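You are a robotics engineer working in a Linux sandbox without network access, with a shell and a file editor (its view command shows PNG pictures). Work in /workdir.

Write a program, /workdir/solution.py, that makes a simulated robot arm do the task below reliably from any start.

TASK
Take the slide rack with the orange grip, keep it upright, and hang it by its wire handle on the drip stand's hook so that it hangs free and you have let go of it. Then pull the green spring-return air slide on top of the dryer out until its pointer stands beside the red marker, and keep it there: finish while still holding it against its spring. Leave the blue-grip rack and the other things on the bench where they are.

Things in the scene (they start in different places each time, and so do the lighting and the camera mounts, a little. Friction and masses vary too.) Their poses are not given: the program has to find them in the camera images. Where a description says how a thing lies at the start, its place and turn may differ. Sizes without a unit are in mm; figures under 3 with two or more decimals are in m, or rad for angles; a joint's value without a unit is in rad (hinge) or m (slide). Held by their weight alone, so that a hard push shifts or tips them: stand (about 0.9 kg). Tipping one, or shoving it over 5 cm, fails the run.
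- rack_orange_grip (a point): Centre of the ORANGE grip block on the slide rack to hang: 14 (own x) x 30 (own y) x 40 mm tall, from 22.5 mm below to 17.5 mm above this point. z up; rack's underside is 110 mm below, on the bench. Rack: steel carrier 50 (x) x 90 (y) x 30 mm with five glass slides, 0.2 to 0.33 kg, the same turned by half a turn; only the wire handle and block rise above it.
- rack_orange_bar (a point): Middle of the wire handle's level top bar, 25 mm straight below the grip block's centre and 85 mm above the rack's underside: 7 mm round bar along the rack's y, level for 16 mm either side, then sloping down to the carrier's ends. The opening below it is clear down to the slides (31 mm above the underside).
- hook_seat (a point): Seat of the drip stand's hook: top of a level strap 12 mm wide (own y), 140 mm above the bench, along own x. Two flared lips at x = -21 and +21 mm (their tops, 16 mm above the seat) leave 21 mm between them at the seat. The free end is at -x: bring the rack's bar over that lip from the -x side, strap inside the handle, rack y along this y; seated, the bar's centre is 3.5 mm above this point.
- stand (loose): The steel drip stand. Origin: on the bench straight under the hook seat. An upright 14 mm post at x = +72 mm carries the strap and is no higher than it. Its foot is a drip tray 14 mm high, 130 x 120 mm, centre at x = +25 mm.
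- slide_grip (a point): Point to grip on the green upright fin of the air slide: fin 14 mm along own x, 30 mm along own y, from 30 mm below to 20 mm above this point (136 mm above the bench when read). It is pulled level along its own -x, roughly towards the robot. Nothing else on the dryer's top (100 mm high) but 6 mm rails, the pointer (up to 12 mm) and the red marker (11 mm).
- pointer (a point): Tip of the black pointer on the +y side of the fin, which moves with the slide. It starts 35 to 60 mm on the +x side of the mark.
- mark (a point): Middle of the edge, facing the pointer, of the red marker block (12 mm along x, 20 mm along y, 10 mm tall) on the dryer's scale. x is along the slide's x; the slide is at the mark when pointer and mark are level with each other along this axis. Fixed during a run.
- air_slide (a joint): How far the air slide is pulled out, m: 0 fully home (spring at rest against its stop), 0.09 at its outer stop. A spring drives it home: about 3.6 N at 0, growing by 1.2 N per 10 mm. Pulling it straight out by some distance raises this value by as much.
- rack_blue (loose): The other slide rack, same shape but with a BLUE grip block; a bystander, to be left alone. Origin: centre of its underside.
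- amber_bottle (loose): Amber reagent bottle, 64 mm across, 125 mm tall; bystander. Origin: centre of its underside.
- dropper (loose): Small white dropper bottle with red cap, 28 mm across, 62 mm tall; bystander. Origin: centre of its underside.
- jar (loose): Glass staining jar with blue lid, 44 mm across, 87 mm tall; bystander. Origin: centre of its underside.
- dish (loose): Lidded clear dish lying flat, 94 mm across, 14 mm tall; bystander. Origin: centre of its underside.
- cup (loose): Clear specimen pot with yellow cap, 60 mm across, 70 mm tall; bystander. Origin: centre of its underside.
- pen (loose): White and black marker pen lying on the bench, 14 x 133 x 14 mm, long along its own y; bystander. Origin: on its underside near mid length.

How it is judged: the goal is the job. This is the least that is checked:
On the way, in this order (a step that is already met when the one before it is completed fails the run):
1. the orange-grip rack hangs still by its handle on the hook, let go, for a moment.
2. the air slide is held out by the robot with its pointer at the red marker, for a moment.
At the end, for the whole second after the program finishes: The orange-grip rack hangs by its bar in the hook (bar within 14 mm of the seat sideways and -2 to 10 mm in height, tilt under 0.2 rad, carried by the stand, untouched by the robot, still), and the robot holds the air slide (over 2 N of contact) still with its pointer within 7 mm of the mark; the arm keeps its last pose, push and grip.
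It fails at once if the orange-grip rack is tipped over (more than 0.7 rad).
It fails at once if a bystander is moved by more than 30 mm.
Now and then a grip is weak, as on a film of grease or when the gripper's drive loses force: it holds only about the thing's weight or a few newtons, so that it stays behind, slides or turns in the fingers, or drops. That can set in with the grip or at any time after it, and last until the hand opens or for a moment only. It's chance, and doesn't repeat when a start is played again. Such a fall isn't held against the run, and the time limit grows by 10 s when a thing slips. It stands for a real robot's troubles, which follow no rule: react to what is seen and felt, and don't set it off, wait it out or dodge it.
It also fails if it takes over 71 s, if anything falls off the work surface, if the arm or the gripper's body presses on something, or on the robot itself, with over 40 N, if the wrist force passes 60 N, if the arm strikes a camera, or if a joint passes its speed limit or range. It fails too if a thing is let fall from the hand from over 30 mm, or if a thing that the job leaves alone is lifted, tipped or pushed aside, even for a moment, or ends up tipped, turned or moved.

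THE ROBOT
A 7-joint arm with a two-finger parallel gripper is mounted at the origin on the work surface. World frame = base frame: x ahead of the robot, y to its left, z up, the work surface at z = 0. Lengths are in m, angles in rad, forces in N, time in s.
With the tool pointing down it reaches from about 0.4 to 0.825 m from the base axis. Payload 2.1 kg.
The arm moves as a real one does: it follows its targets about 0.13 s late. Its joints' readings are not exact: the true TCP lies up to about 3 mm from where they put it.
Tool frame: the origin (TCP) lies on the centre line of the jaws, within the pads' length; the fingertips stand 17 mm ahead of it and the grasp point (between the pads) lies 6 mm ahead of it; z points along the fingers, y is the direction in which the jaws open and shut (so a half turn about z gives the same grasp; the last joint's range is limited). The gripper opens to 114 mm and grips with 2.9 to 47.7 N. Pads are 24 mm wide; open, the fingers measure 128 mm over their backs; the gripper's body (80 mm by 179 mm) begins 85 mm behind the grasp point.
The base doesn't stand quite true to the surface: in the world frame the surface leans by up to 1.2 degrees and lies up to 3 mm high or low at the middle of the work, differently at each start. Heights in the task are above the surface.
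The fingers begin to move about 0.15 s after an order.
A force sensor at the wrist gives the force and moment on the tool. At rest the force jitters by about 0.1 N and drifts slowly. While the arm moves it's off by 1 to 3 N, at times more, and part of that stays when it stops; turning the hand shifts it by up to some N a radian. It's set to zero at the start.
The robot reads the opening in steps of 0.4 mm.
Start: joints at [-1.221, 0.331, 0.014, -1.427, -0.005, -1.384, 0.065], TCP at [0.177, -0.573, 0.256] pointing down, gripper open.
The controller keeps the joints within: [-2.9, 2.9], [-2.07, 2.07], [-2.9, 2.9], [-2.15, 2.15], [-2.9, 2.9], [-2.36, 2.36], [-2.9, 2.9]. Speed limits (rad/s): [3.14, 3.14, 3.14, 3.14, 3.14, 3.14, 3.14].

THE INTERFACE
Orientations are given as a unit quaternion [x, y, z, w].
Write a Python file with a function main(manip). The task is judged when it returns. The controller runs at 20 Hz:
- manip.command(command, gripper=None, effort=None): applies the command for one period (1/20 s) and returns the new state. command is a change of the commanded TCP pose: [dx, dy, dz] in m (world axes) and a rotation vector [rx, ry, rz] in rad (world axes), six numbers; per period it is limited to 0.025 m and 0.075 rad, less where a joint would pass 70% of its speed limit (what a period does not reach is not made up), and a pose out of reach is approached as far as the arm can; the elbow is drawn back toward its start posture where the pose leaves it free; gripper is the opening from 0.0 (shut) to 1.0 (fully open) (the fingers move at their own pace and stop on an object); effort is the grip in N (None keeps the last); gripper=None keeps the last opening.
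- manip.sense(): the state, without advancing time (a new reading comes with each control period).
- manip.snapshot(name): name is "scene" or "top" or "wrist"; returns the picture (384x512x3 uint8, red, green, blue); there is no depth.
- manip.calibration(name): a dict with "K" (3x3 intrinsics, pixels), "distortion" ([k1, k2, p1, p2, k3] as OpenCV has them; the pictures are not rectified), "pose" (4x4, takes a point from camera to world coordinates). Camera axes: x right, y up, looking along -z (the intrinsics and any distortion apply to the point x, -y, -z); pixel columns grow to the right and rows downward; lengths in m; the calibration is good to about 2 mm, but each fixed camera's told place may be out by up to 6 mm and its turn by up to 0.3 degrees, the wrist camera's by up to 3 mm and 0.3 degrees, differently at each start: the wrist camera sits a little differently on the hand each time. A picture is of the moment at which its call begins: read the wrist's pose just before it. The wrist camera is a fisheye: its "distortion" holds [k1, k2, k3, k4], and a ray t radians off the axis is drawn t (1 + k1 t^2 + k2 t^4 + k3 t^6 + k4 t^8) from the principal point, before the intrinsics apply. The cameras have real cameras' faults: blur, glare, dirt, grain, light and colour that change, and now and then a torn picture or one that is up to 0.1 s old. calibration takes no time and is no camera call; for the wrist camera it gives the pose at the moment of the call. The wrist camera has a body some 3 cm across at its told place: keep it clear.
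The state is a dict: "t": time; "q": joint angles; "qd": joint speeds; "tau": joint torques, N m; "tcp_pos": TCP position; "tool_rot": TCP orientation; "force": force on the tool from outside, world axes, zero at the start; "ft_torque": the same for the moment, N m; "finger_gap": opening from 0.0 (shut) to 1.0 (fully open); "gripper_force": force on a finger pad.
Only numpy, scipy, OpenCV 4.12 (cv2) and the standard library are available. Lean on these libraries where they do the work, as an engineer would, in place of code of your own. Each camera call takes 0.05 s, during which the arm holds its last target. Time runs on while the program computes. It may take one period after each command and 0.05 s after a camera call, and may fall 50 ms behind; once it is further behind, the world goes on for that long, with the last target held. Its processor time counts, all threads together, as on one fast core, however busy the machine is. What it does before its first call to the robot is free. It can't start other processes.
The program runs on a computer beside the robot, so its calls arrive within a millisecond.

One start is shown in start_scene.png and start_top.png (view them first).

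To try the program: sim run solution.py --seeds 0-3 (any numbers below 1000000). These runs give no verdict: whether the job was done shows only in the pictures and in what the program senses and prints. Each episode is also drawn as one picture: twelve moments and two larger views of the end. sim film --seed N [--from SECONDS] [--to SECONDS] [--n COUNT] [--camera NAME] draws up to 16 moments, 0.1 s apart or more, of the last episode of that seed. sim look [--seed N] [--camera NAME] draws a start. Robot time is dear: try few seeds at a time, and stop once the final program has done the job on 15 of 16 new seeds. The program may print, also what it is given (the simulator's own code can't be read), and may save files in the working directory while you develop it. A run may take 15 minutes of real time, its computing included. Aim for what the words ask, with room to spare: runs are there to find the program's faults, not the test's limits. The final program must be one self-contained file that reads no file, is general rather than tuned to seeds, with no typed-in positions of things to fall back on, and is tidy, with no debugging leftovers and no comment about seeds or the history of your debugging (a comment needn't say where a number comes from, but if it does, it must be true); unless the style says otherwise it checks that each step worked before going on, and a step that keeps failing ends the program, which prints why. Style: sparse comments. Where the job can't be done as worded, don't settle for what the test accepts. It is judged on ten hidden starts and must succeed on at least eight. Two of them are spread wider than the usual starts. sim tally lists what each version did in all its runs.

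View /workdir/start_scene.png

View /workdir/start_top.png

```bash
cd /workdir; ls -la; sim --help; sim run --help; sim look --help; sim film --help; nproc; python3 -c "import cv2,scipy,numpy;print(cv2.__version__,scipy.__version__,numpy.__version__)"
```

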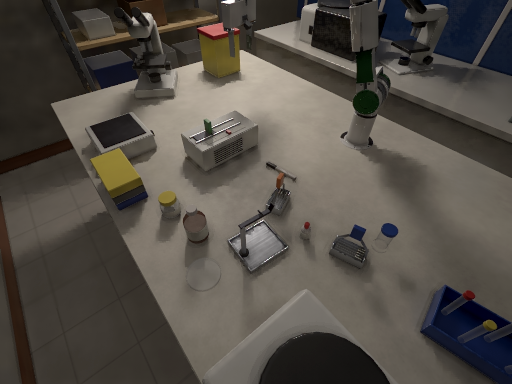

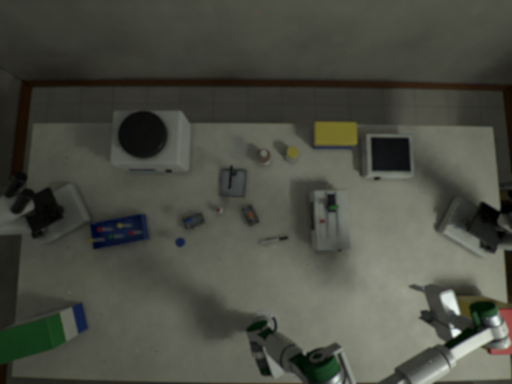

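```text
total 428
drwxr-xr-x  3 agent agent   4096 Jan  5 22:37 .
drwxr-xr-x 23 root  root    4096 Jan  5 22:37 ..
drwxr-xr-x  2 agent agent   4096 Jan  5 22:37 pics
-rw-r--r--  1 agent agent 218852 Jan  1  1970 start_scene.png
-rw-r--r--  1 agent agent 203263 Jan  1  1970 start_top.png
usage: sim [-h] {run,look,film,tally} ...

positional arguments:
  {run,look,film,tally}

options:
  -h, --help            show this help message and exit
usage: sim run [-h] [--seeds SEEDS] [--film] program

positional arguments:
  program

options:
  -h, --help     show this help message and exit
  --seeds SEEDS
  --film
usage: sim look [-h] [--seed SEED] [--camera CAMERA]

options:
  -h, --help       show this help message and exit
  --seed SEED
  --camera CAMERA
usage: sim film [-h] [--seed SEED] [--from START] [--to STOP] [--n N]
                [--camera CAMERA]

options:
  -h, --help       show this help message and exit
  --seed SEED
  --from START
  --to STOP
  --n N
  --camera CAMERA
4
4.12.0 1.16.1 2.3.5
```

```bash
cd /workdir; for s in 1 2 3 4 5 6; do sim look --seed $s --camera top; sim look --seed $s --camera scene; done; sim look --seed 1 --camera wrist; ls pics; sim tally
```

```text
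picture: /workdir/pics/look_1.png
picture: /workdir/pics/look_2.png
picture: /workdir/pics/look_3.png
picture: /workdir/pics/look_4.png
picture: /workdir/pics/look_5.png
picture: /workdir/pics/look_6.png
picture: /workdir/pics/look_7.png
picture: /workdir/pics/look_8.png
picture: /workdir/pics/look_9.png
picture: /workdir/pics/look_10.png
picture: /workdir/pics/look_11.png
picture: /workdir/pics/look_12.png
picture: /workdir/pics/look_13.png
look_1.png
look_10.png
look_11.png
look_12.png
look_13.png
look_2.png
look_3.png
look_4.png
look_5.png
look_6.png
look_7.png
look_8.png
look_9.png
no runs yet
```

```bash
cd /workdir; cat > mont.py <<'E'
import sys,cv2,numpy as np
def mont(ims,cols,out):
    ims=list(ims)
    while len(ims)%cols: ims.append(np.zeros_like(ims[0]))
    cv2.imwrite(out,np.vstack([np.hstack(ims[i:i+cols]) for i in range(0,len(ims),cols)]))
if __name__=='__main__':
    mont([cv2.imread(f) for f in sys.argv[3:]],int(sys.argv[2]),sys.argv[1])
E
python3 -c "import cv2;print(cv2.imread('pics/look_1.png').shape)"
python3 mont.py m1.png 3 pics/look_{1,3,5,7,9,11}.png;python3 mont.py m2.png 3 pics/look_{2,4,6,8,10,12}.png
```

View /workdir/m1.png

View /workdir/m2.png

View /workdir/pics/look_13.png

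```text
(384, 512, 3)
```

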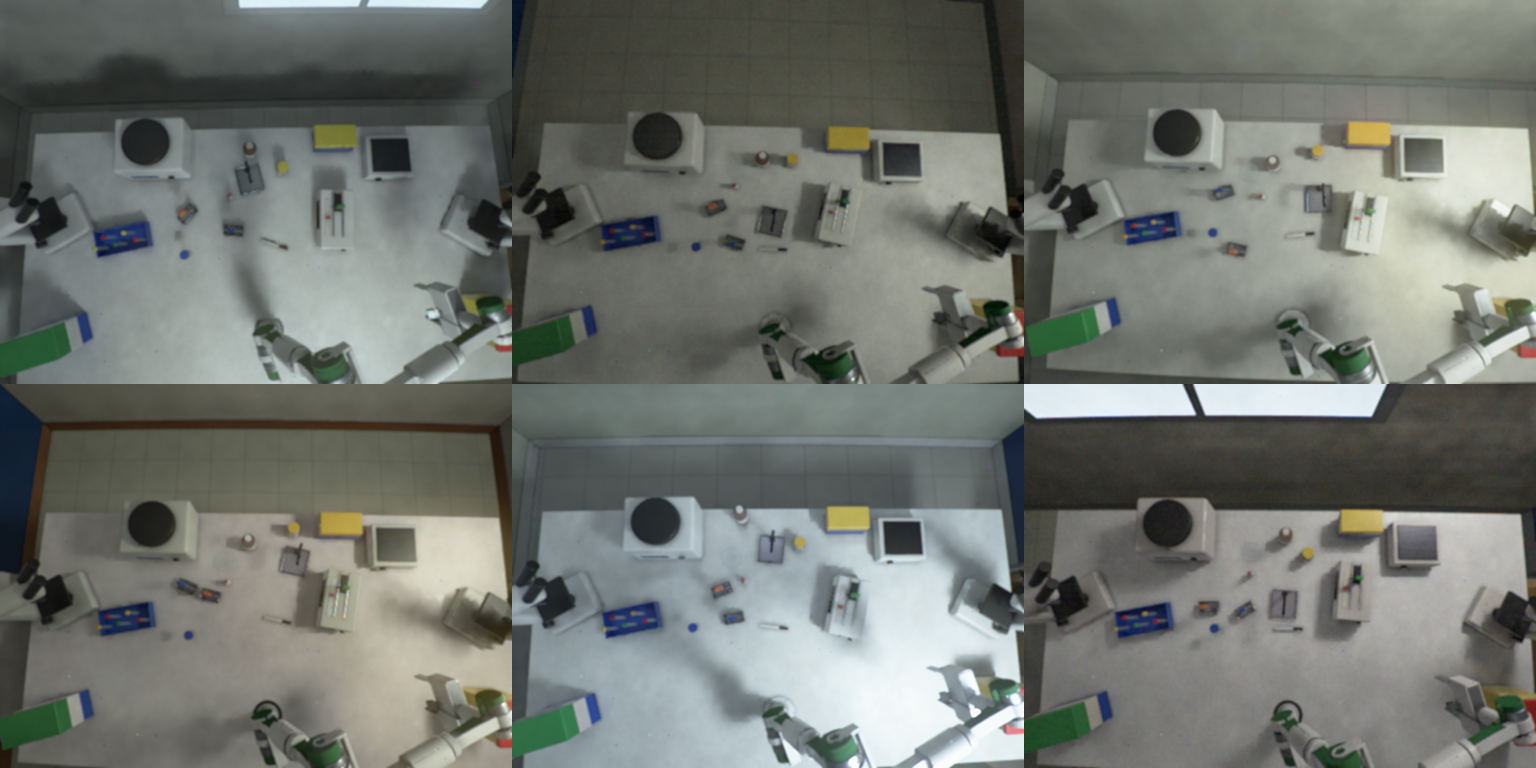

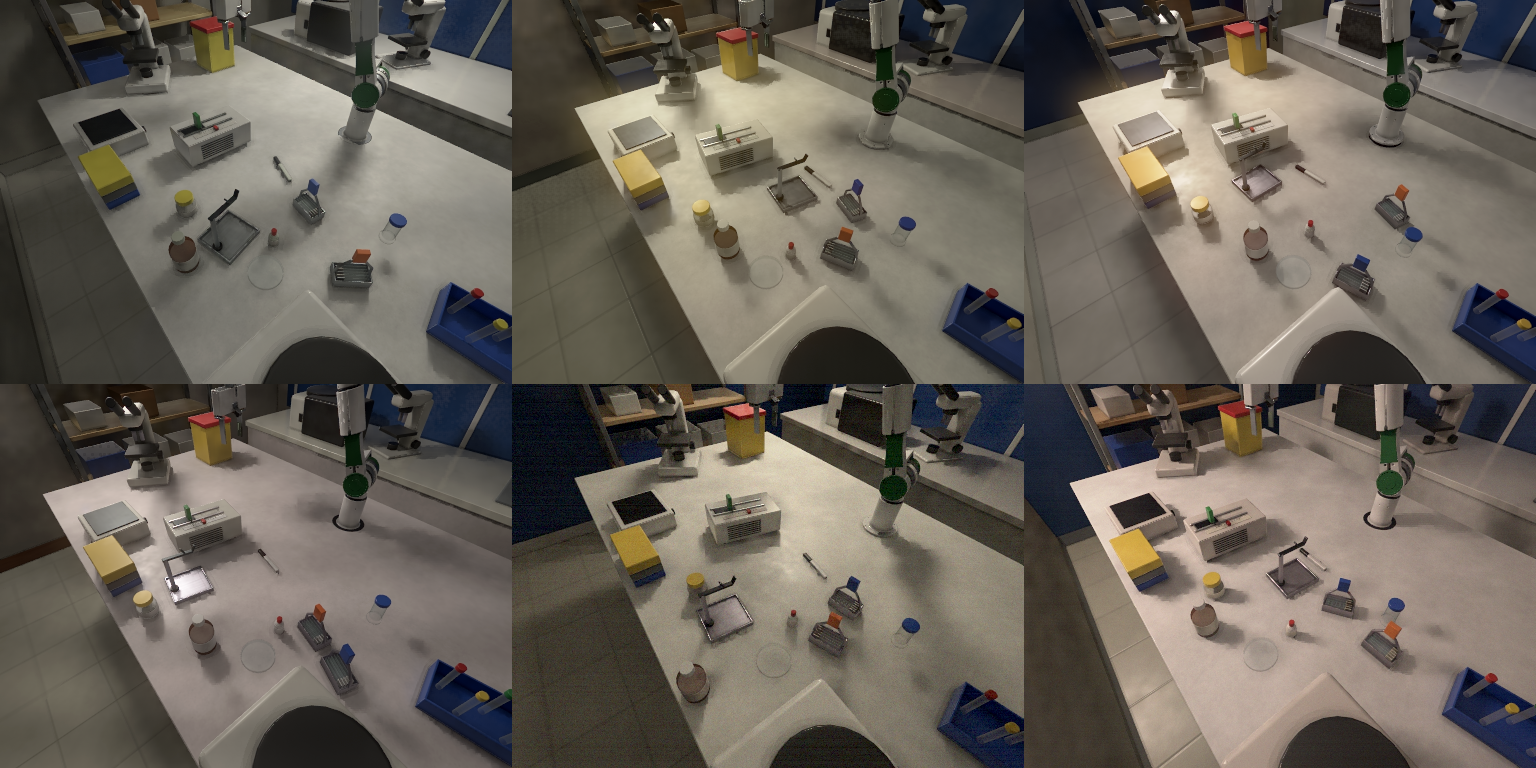

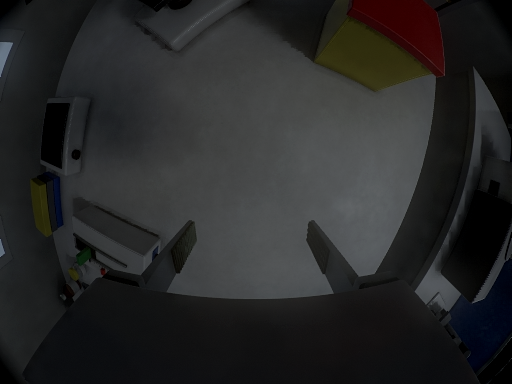

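```bash
cd /workdir; cat > p0.py <<'E'
import numpy as np
from scipy.spatial.transform import Rotation as R
np.set_printoptions(precision=4,suppress=True)
def main(m):
    s=m.sense(); print(s)
    T=np.eye(4);T[:3,:3]=R.from_quat(s['tool_rot']).as_matrix();T[:3,3]=s['tcp_pos'];print(T)
    for n in ['scene','top','wrist']:
        c=m.calibration(n); print(n,{k:np.array(v) for k,v in c.items()})
    print(np.linalg.inv(T)@np.array(c['pose']))
E
sim run p0.py --seeds 1
```

```text
seed 1: ran (1.3 s)
  peaks (forces smoothed over 0.04 s; joint_speed as a share of its limit): {'wrist_N': 0.48, 'joint_speed': 0.01}
  printed:
    {'t': 0.0, 'q': array([-1.2228,  0.3347,  0.0166, -1.4315, -0.0004, -1.3836,  0.0637]), 'qd': array([-0.0006, -0.001 ,  0.0243,  0.0022, -0.0096, -0.0066,  0.0051]), 'tau': array([  0.5655, -19.0363,  -0.5936,  10.0851,  -0.3493,  -0.2386,
             0.0083]), 'tcp_pos': array([ 0.1777, -0.5715,  0.2509]), 'tool_rot': array([ 0.8049, -0.5934, -0.0021, -0.0043]), 'force': array([0., 0., 0.]), 'ft_torque': array([ 0.0022, -0.0051,  0.0015]), 'gripper_force': 0.0, 'finger_gap': 1.0014091949973578}
    [[ 0.2956 -0.9553  0.0019  0.1777]
     [-0.9553 -0.2956  0.0094 -0.5715]
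     [-0.0085 -0.0046 -1.      0.2509]
     [ 0.      0.      0.      1.    ]]
    scene {'K': array([[265.7422,   0.    , 255.5   ],
           [  0.    , 265.7422, 191.5   ],
           [  0.    ,   0.    ,   1.    ]]), 'distortion': array([ 0.001 , -0.0002,  0.    ,  0.    ,  0.    ]), 'pose': array([[-0.7694, -0.454 ,  0.4494,  0.9163],
           [ 0.6385, -0.5662,  0.5213,  0.446 ],
           [ 0.0178,  0.688 ,  0.7255,  0.6305],
           [ 0.    ,  0.    ,  0.    ,  1.    ]])}
    top {'K': array([[267.4286,   0.    , 257.1   ],
           [  0.    , 267.4286, 196.3   ],
           [  0.    ,   0.    ,   1.    ]]), 'distortion': array([-0.0298,  0.    ,  0.    ,  0.    ,  0.    ]), 'pose': array([[-0.0201,  0.9936, -0.1115,  0.4615],
           [-0.9998, -0.0202,  0.0004,  0.0493],
           [-0.0018,  0.1115,  0.9938,  1.262 ],
           [ 0.    ,  0.    ,  0.    ,  1.    ]])}
    wrist {'K': array([[197.3504,   0.    , 255.1832],
           [  0.    , 197.344 , 199.404 ],
           [  0.    ,   0.    ,   1.    ]]), 'distortion': array([-0.0226,  0.0027, -0.0017, -0.    ]), 'pose': array([[-0.9552,  0.2846,  0.0814,  0.1991],
           [-0.296 , -0.9137, -0.2786, -0.6539],
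           [-0.0049, -0.2902,  0.9569,  0.4121],
           [ 0.    ,  0.    ,  0.    ,  1.    ]])}
    [[ 0.0004  0.9594  0.2821  0.0836]
     [ 1.     -0.0005  0.0002  0.0032]
     [ 0.0004  0.2821 -0.9594 -0.1619]
     [ 0.      0.      0.      1.    ]]
1 run
```

```bash
cd /workdir; cat > base.py <<'E'
import numpy as np
import cv2
from scipy.spatial.transform import Rotation as Rot


class View:
    """A picture with the calibration it was taken with."""

    def __init__(self, image, cal):
        self.image = image
        self.K = np.asarray(cal["K"], float)
        self.D = np.asarray(cal["distortion"], float)
        pose = np.asarray(cal["pose"], float)
        self.R = pose[:3, :3] * [1, -1, -1]
        self.c = pose[:3, 3].copy()
        self.fisheye = len(self.D) == 4

    def project(self, points):
        points = np.asarray(points, float)
        local = ((points.reshape(-1, 3) - self.c) @ self.R).reshape(-1, 1, 3)
        project = cv2.fisheye.projectPoints if self.fisheye else cv2.projectPoints
        pixels = project(local, np.zeros(3), np.zeros(3), self.K, self.D)[0]
        return pixels.reshape(points.shape[:-1] + (2,))

    def ray(self, pixel):
        undistort = cv2.fisheye.undistortPoints if self.fisheye else cv2.undistortPoints
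        xy = undistort(np.array(pixel, float).reshape(1, 1, 2), self.K, self.D).ravel()
        d = self.R @ [xy[0], xy[1], 1.0]
        return d / np.linalg.norm(d)

    def on_plane(self, pixel, z):
        d = self.ray(pixel)
        return self.c + d * (z - self.c[2]) / d[2]
E
cat > t.py <<'E'
from base import *
top=View(None,{'K':[[267.4286,0,257.1],[0,267.4286,196.3],[0,0,1]],'distortion':[-.0298,0,0,0,0],'pose':[[-0.0201,  0.9936, -0.1115,  0.4615],[-0.9998, -0.0202,  0.0004,  0.0493],[-0.0018,  0.1115,  0.9938,  1.262 ],[0,0,0,1]]})
for p,z in [((181,214),.11),((249,181),0),((339,206),.14),((329,214),.1),((150,175),0),((335,150),0),((150,235),0),((256,125),0),((365,175),0)]: print(p,top.on_plane(p,z))
from mont import mont
mont([cv2.resize(cv2.imread(f'pics/look_{i}.png')[120:270,150:380],None,fx=3,fy=3,interpolation=cv2.INTER_CUBIC) for i in (1,3,5,7,9,11)],2,'m1.png')
E
python3 t.py
```

View /workdir/m1.png

```text
(181, 214) [0.52056116 0.37874749 0.11      ]
(249, 181) [0.67745773 0.08602168 0.        ]
(339, 206) [ 0.53924877 -0.29539868  0.14      ]
(329, 214) [ 0.50809913 -0.26215156  0.1       ]
(150, 175) [0.71684566 0.56274708 0.        ]
(335, 150) [ 0.82166128 -0.33404285  0.        ]
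(150, 235) [0.43026405 0.55587506 0.        ]
(256, 125) [0.95511207 0.04710607 0.        ]
(365, 175) [ 0.69568026 -0.47244219  0.        ]
```

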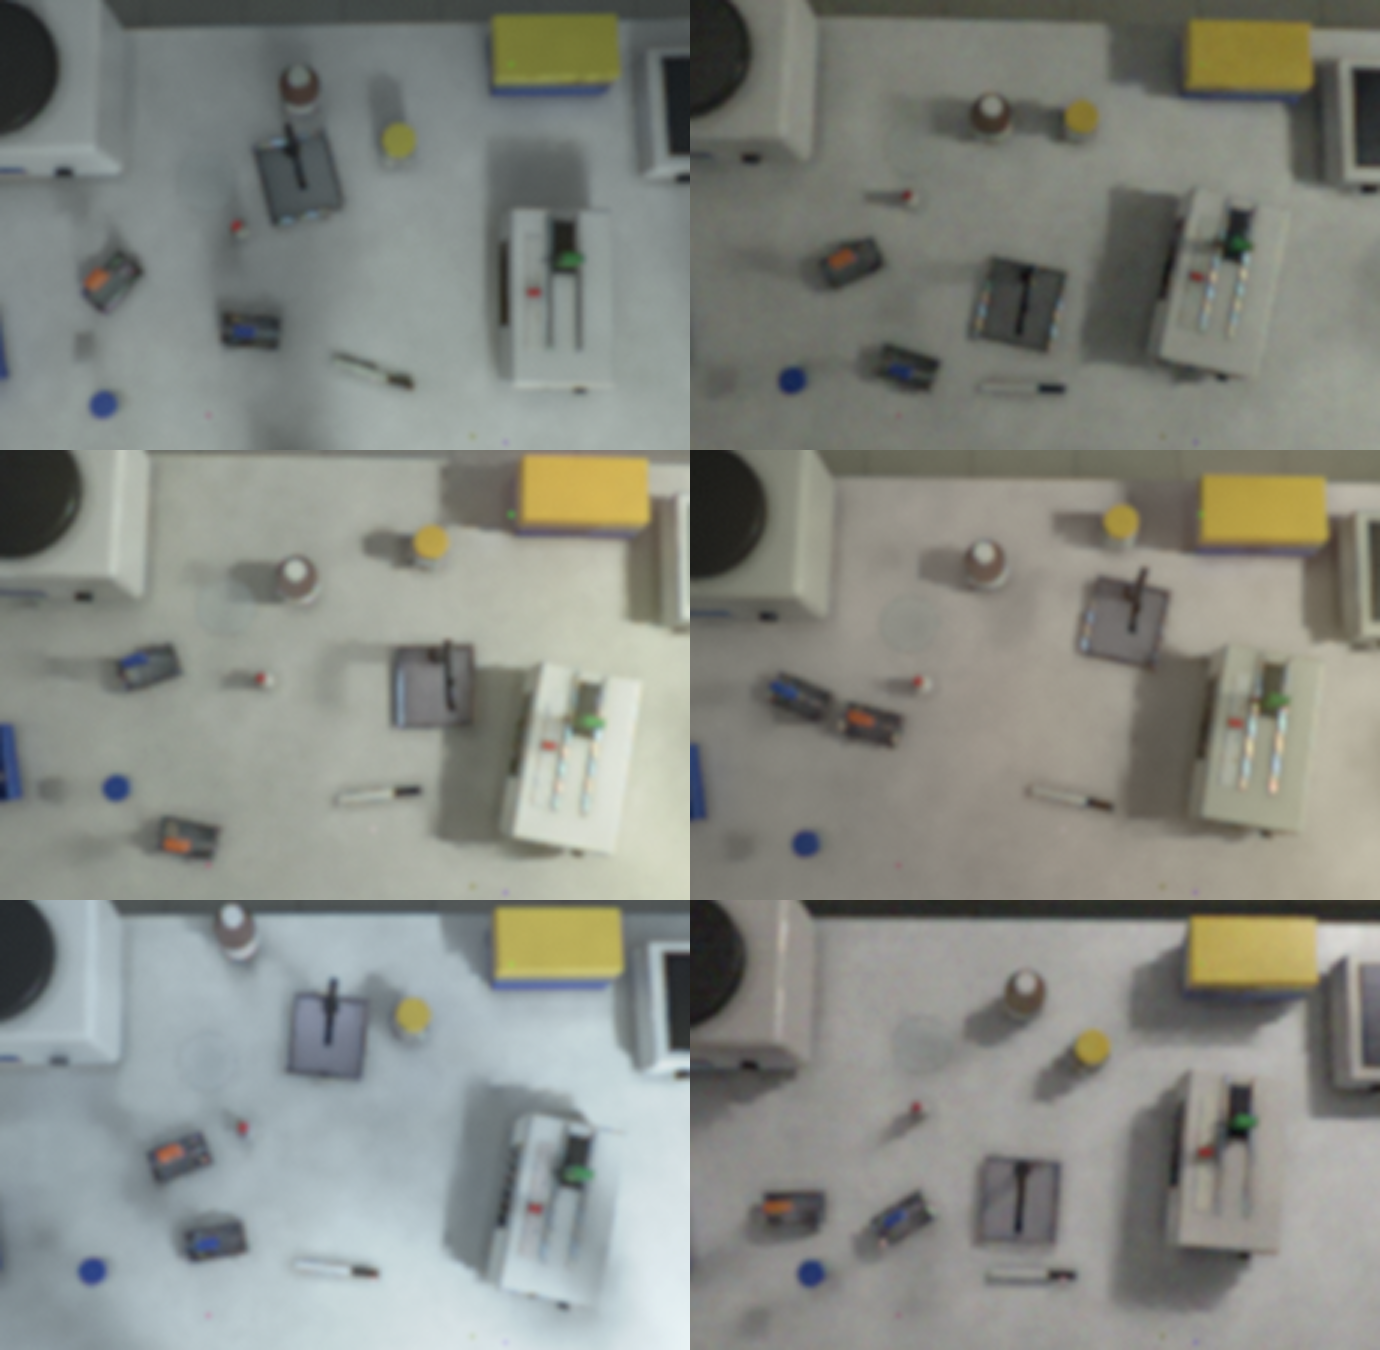

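```bash
cd /workdir; cat > coarse.py <<'E'
from base import *

WORK_X, WORK_Y = (0.25, 0.90), (-0.50, 0.55)


def frame(yaw):
    return Rot.from_euler("z", yaw).as_matrix()


def colour_mask(image, colour):
    hue, spread, min_sat = {"orange": (9, 7, 110), "green": (62, 24, 70), "red": (178, 8, 100), "blue": (113, 12, 110)}[colour]
    h, s, v = cv2.split(cv2.cvtColor(cv2.GaussianBlur(image, (0, 0), 0.7), cv2.COLOR_RGB2HSV))
    off = np.abs((h.astype(int) - hue + 90) % 180 - 90)
    return ((off <= spread) & (s >= min_sat) & (v >= 25)).astype(np.uint8)


def blobs(view, colour, z, size):
    count, _, stats, centres = cv2.connectedComponentsWithStats(colour_mask(view.image, colour))
    found = []
    for i in range(1, count):
        if stats[i, 4] < 5:
            continue
        p = view.on_plane(centres[i], z)
        seen = np.sqrt(stats[i, 4]) * np.linalg.norm(p - view.c) / view.K[0, 0]
        if WORK_X[0] < p[0] < WORK_X[1] and WORK_Y[0] < p[1] < WORK_Y[1] and 0.4 < seen / size < 1.8:
            found.append((p, seen))
    return found


def locate_colour(views, colour, z, size):
    pairs = [(np.linalg.norm(p - q) + abs(a - size) + abs(b - size), (p + q) / 2)
             for p, a in blobs(views[0], colour, z, size) for q, b in blobs(views[1], colour, z, size)
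             if np.linalg.norm(p - q) < 0.04]
    return min(pairs, key=lambda pair: pair[0])[1] if pairs else None


def locate_stand(views):
    step, half = 0.004, 30
    xs, ys = np.arange(*WORK_X, step), np.arange(*WORK_Y, step)
    gx, gy = np.meshgrid(xs, ys, indexing="ij")

    def plan(view, z):
        grey = np.log(view.image.astype(np.float32).mean(axis=2) + 8)
        pixels = view.project(np.dstack([gx, gy, np.full_like(gx, z)])).astype(np.float32)
        return cv2.remap(grey, pixels, None, cv2.INTER_LINEAR, borderMode=cv2.BORDER_REPLICATE)

    def along(image, yaw, a, b):
        kernel = np.zeros((2 * half + 1,) * 2, np.float32)
        cells = np.rint(np.linspace(a, b, 40) @ frame(yaw)[:2, :2].T / step).astype(int) + half
        kernel[cells[:, 0], cells[:, 1]] = 1
        return cv2.filter2D(image, -1, kernel / kernel.sum(), borderType=cv2.BORDER_CONSTANT)

    slopes, dark = [], []
    for view in views:
        slopes.append(np.gradient(cv2.GaussianBlur(plan(view, 0.01), (0, 0), 0.7)))
        thin = cv2.morphologyEx(plan(view, 0.14), cv2.MORPH_BLACKHAT, np.ones((9, 9), np.uint8))
        dark.append(cv2.dilate(np.tanh(thin / 0.5), np.ones((3, 3), np.uint8)))
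    best = (0, None)
    for yaw in np.radians(np.arange(-75, 76, 5)):
        c, s = np.cos(yaw), np.sin(yaw)
        across = [np.tanh((np.abs(c * u + s * v) - np.abs(c * v - s * u)) / 0.06).astype(np.float32) for u, v in slopes]
        ex, ey = (np.mean([cv2.GaussianBlur(sign * a, (0, 0), 1.0) for a in across], axis=0) for sign in (1, -1))
        sides = [along(ex, yaw, (x, -0.05), (x, 0.05)) for x in (-0.04, 0.09)]
        sides += [along(ey, yaw, (-0.03, y), (0.08, y)) for y in (-0.06, 0.06)]
        strap = np.min([along(d, yaw, (-0.02, 0), (0.07, 0)) for d in dark], axis=0)
        score = np.maximum(np.mean(sides, axis=0) + np.min(sides, axis=0), 0) / 2 * strap
        i = np.unravel_index(score.argmax(), score.shape)
        if score[i] > best[0]:
            best = (score[i], np.array([gx[i], gy[i], 0.0, yaw]))
    return best
E
mkdir -p looks; for s in $(seq 100 139); do f=$(sim look --seed $s --camera top | cut -d' ' -f2); mv $f looks/top_$s.png; done
cat > t.py <<'E'
from coarse import *
from mont import mont
import time
np.set_printoptions(precision=3,suppress=True)
cal={'K':[[267.4286,0,257.1],[0,267.4286,196.3],[0,0,1]],'distortion':[-.0298,0,0,0,0],'pose':[[-0.0201,  0.9936, -0.1115,  0.4615],[-0.9998, -0.0202,  0.0004,  0.0493],[-0.0018,  0.1115,  0.9938,  1.262 ],[0,0,0,1]]}
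o=[]
for s in range(100,140):
    im=cv2.imread(f'looks/top_{s}.png'); v=View(im[...,::-1].copy(),cal)
    t=time.process_time();sc,p=locate_stand([v]);t=time.process_time()-t
    print(s,round(sc,2),p,round(t,2),[(b[0][:2],round(b[1],3)) for b in blobs(v,'orange',.115,.028)],[(b[0][:2],round(b[1],3)) for b in blobs(v,'green',.136,.028)])
    q=v.project(np.array([[-.04,-.06,.01],[.09,-.06,.01],[.09,.06,.01],[-.04,.06,.01]])@frame(p[3]).T+p[:3])
    for a in q: cv2.circle(im,tuple(np.rint(a).astype(int)),1,(0,255,0),-1)
    o.append(cv2.resize(im[120:280,150:380],None,fx=1.5,fy=1.5))
mont(o,5,'m1.png')
E
python3 t.py | sed 's/np.float64//g;s/array//g'
```

View /workdir/m1.png

```text
100 0.38 [ 0.638  0.04   0.    -0.262] 0.52 [(([0.508, 0.274]), (0.023))] [(([ 0.61 , -0.259]), (0.022))]
101 0.39 [0.538 0.008 0.    0.087] 0.52 [(([0.574, 0.167]), (0.021))] [(([ 0.552, -0.275]), (0.016))]
102 0.42 [ 0.526  0.056  0.    -0.087] 0.56 [(([0.527, 0.378]), (0.019))] [(([ 0.58 , -0.274]), (0.02))]
103 0.26 [ 0.514 -0.132  0.     0.175] 0.61 [(([0.576, 0.354]), (0.025))] [(([ 0.621, -0.327]), (0.02))]
104 0.33 [ 0.618 -0.064  0.    -0.262] 0.54 [(([0.506, 0.311]), (0.025))] [(([ 0.547, -0.261]), (0.015))]
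105 0.36 [ 0.678 -0.088  0.    -0.087] 0.57 [(([0.493, 0.185]), (0.021))] [(([ 0.824, -0.231]), (0.012)), (([ 0.545, -0.34 ]), (0.02))]
106 0.44 [ 0.634 -0.012  0.     0.   ] 0.56 [(([0.58, 0.22]), (0.025))] [(([ 0.615, -0.34 ]), (0.031))]
107 0.41 [ 0.59  -0.052  0.     0.175] 0.62 [(([0.436, 0.125]), (0.021))] [(([ 0.568, -0.302]), (0.022))]
108 0.46 [ 0.682  0.036  0.    -0.087] 0.53 [(([0.611, 0.298]), (0.022))] [(([ 0.824, -0.231]), (0.012))]
109 0.33 [ 0.678  0.12   0.    -0.175] 0.59 [(([0.544, 0.128]), (0.018))] []
110 0.39 [0.622 0.092 0.    0.   ] 0.57 [(([0.512, 0.185]), (0.022))] [(([ 0.524, -0.271]), (0.018))]
111 0.53 [0.622 0.06  0.    0.087] 0.56 [(([ 0.517, -0.279]), (0.012)), (([0.446, 0.11 ]), (0.025))] [(([ 0.578, -0.309]), (0.024))]
112 0.36 [ 0.63   0.     0.    -0.349] 0.53 [(([0.5  , 0.375]), (0.026))] [(([ 0.526, -0.298]), (0.023))]
113 0.35 [ 0.506 -0.052  0.     0.087] 0.56 [(([0.561, 0.344]), (0.023))] [(([ 0.55 , -0.268]), (0.016))]
114 0.33 [ 0.686 -0.052  0.     0.087] 0.59 [(([0.737, 0.09 ]), (0.017)), (([0.424, 0.178]), (0.024))] [(([ 0.576, -0.292]), (0.027))]
115 0.42 [0.694 0.048 0.    0.175] 0.61 [(([0.508, 0.376]), (0.024))] [(([ 0.825, -0.229]), (0.013)), (([ 0.534, -0.344]), (0.015))]
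116 0.33 [0.522 0.12  0.    0.175] 0.56 [(([0.466, 0.425]), (0.019))] []
117 0.45 [ 0.642 -0.096  0.    -0.087] 0.58 [(([0.748, 0.069]), (0.013)), (([0.453, 0.105]), (0.021))] [(([ 0.544, -0.326]), (0.028))]
118 0.32 [ 0.542  0.136  0.    -0.175] 0.58 [(([0.437, 0.255]), (0.022))] []
119 0.38 [ 0.71   0.068  0.    -0.175] 0.53 [(([0.517, 0.061]), (0.02))] [(([ 0.584, -0.377]), (0.025))]
120 0.43 [ 0.638 -0.044  0.     0.087] 0.52 [(([0.567, 0.45 ]), (0.023))] [(([ 0.569, -0.281]), (0.022))]
121 0.44 [0.702 0.    0.    0.   ] 0.57 [(([0.438, 0.412]), (0.028))] [(([ 0.557, -0.259]), (0.026))]
122 0.33 [ 0.702 -0.108  0.    -0.175] 0.54 [(([0.622, 0.214]), (0.022))] [(([ 0.611, -0.306]), (0.022))]
123 0.05 [0.51  0.38  0.    0.087] 0.53 [(([0.418, 0.127]), (0.021))] []
124 0.4 [0.69  0.088 0.    0.087] 0.53 [(([0.459, 0.329]), (0.022))] [(([ 0.576, -0.269]), (0.021))]
125 0.24 [ 0.522  0.104  0.    -0.087] 0.61 [(([0.595, 0.339]), (0.025))] [(([ 0.539, -0.268]), (0.012))]
126 0.48 [0.47  0.092 0.    0.262] 0.53 [(([0.561, 0.28 ]), (0.018))] [(([ 0.539, -0.32 ]), (0.017))]
127 0.47 [0.558 0.02  0.    0.175] 0.55 [(([0.543, 0.287]), (0.019))] [(([ 0.524, -0.267]), (0.021))]
128 0.35 [0.666 0.056 0.    0.   ] 0.55 [(([0.485, 0.33 ]), (0.018))] [(([ 0.534, -0.267]), (0.021))]
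129 0.49 [0.49  0.024 0.    0.175] 0.52 [(([0.592, 0.349]), (0.025))] [(([ 0.58 , -0.289]), (0.023))]
130 0.36 [ 0.49 -0.04  0.    0.  ] 0.52 [(([0.482, 0.365]), (0.024))] [(([ 0.563, -0.28 ]), (0.019))]
131 0.42 [ 0.63  -0.012  0.    -0.175] 0.54 [(([0.434, 0.18 ]), (0.018))] [(([ 0.531, -0.256]), (0.023))]
132 0.35 [ 0.562 -0.064  0.     0.262] 0.57 [(([0.496, 0.066]), (0.019))] [(([ 0.58 , -0.282]), (0.019))]
133 0.51 [ 0.558 -0.064  0.     0.087] 0.56 [(([0.438, 0.156]), (0.02))] [(([ 0.552, -0.323]), (0.024))]
134 0.31 [ 0.542 -0.04   0.     0.087] 0.56 [(([0.474, 0.173]), (0.019))] [(([ 0.541, -0.248]), (0.023))]
135 0.48 [0.658 0.088 0.    0.262] 0.59 [(([0.528, 0.241]), (0.02))] [(([ 0.524, -0.32 ]), (0.019))]
136 0.31 [ 0.71   0.024  0.    -0.087] 0.61 [(([0.504, 0.228]), (0.018))] [(([ 0.612, -0.303]), (0.015))]
137 0.29 [ 0.662 -0.14   0.     0.087] 0.55 [(([0.443, 0.297]), (0.019))] [(([ 0.577, -0.309]), (0.026))]
138 0.49 [0.598 0.084 0.    0.262] 0.56 [(([0.438, 0.106]), (0.017))] [(([ 0.602, -0.276]), (0.027))]
139 0.35 [ 0.706  0.072  0.    -0.262] 0.5 [(([0.432, 0.188]), (0.022))] []
```

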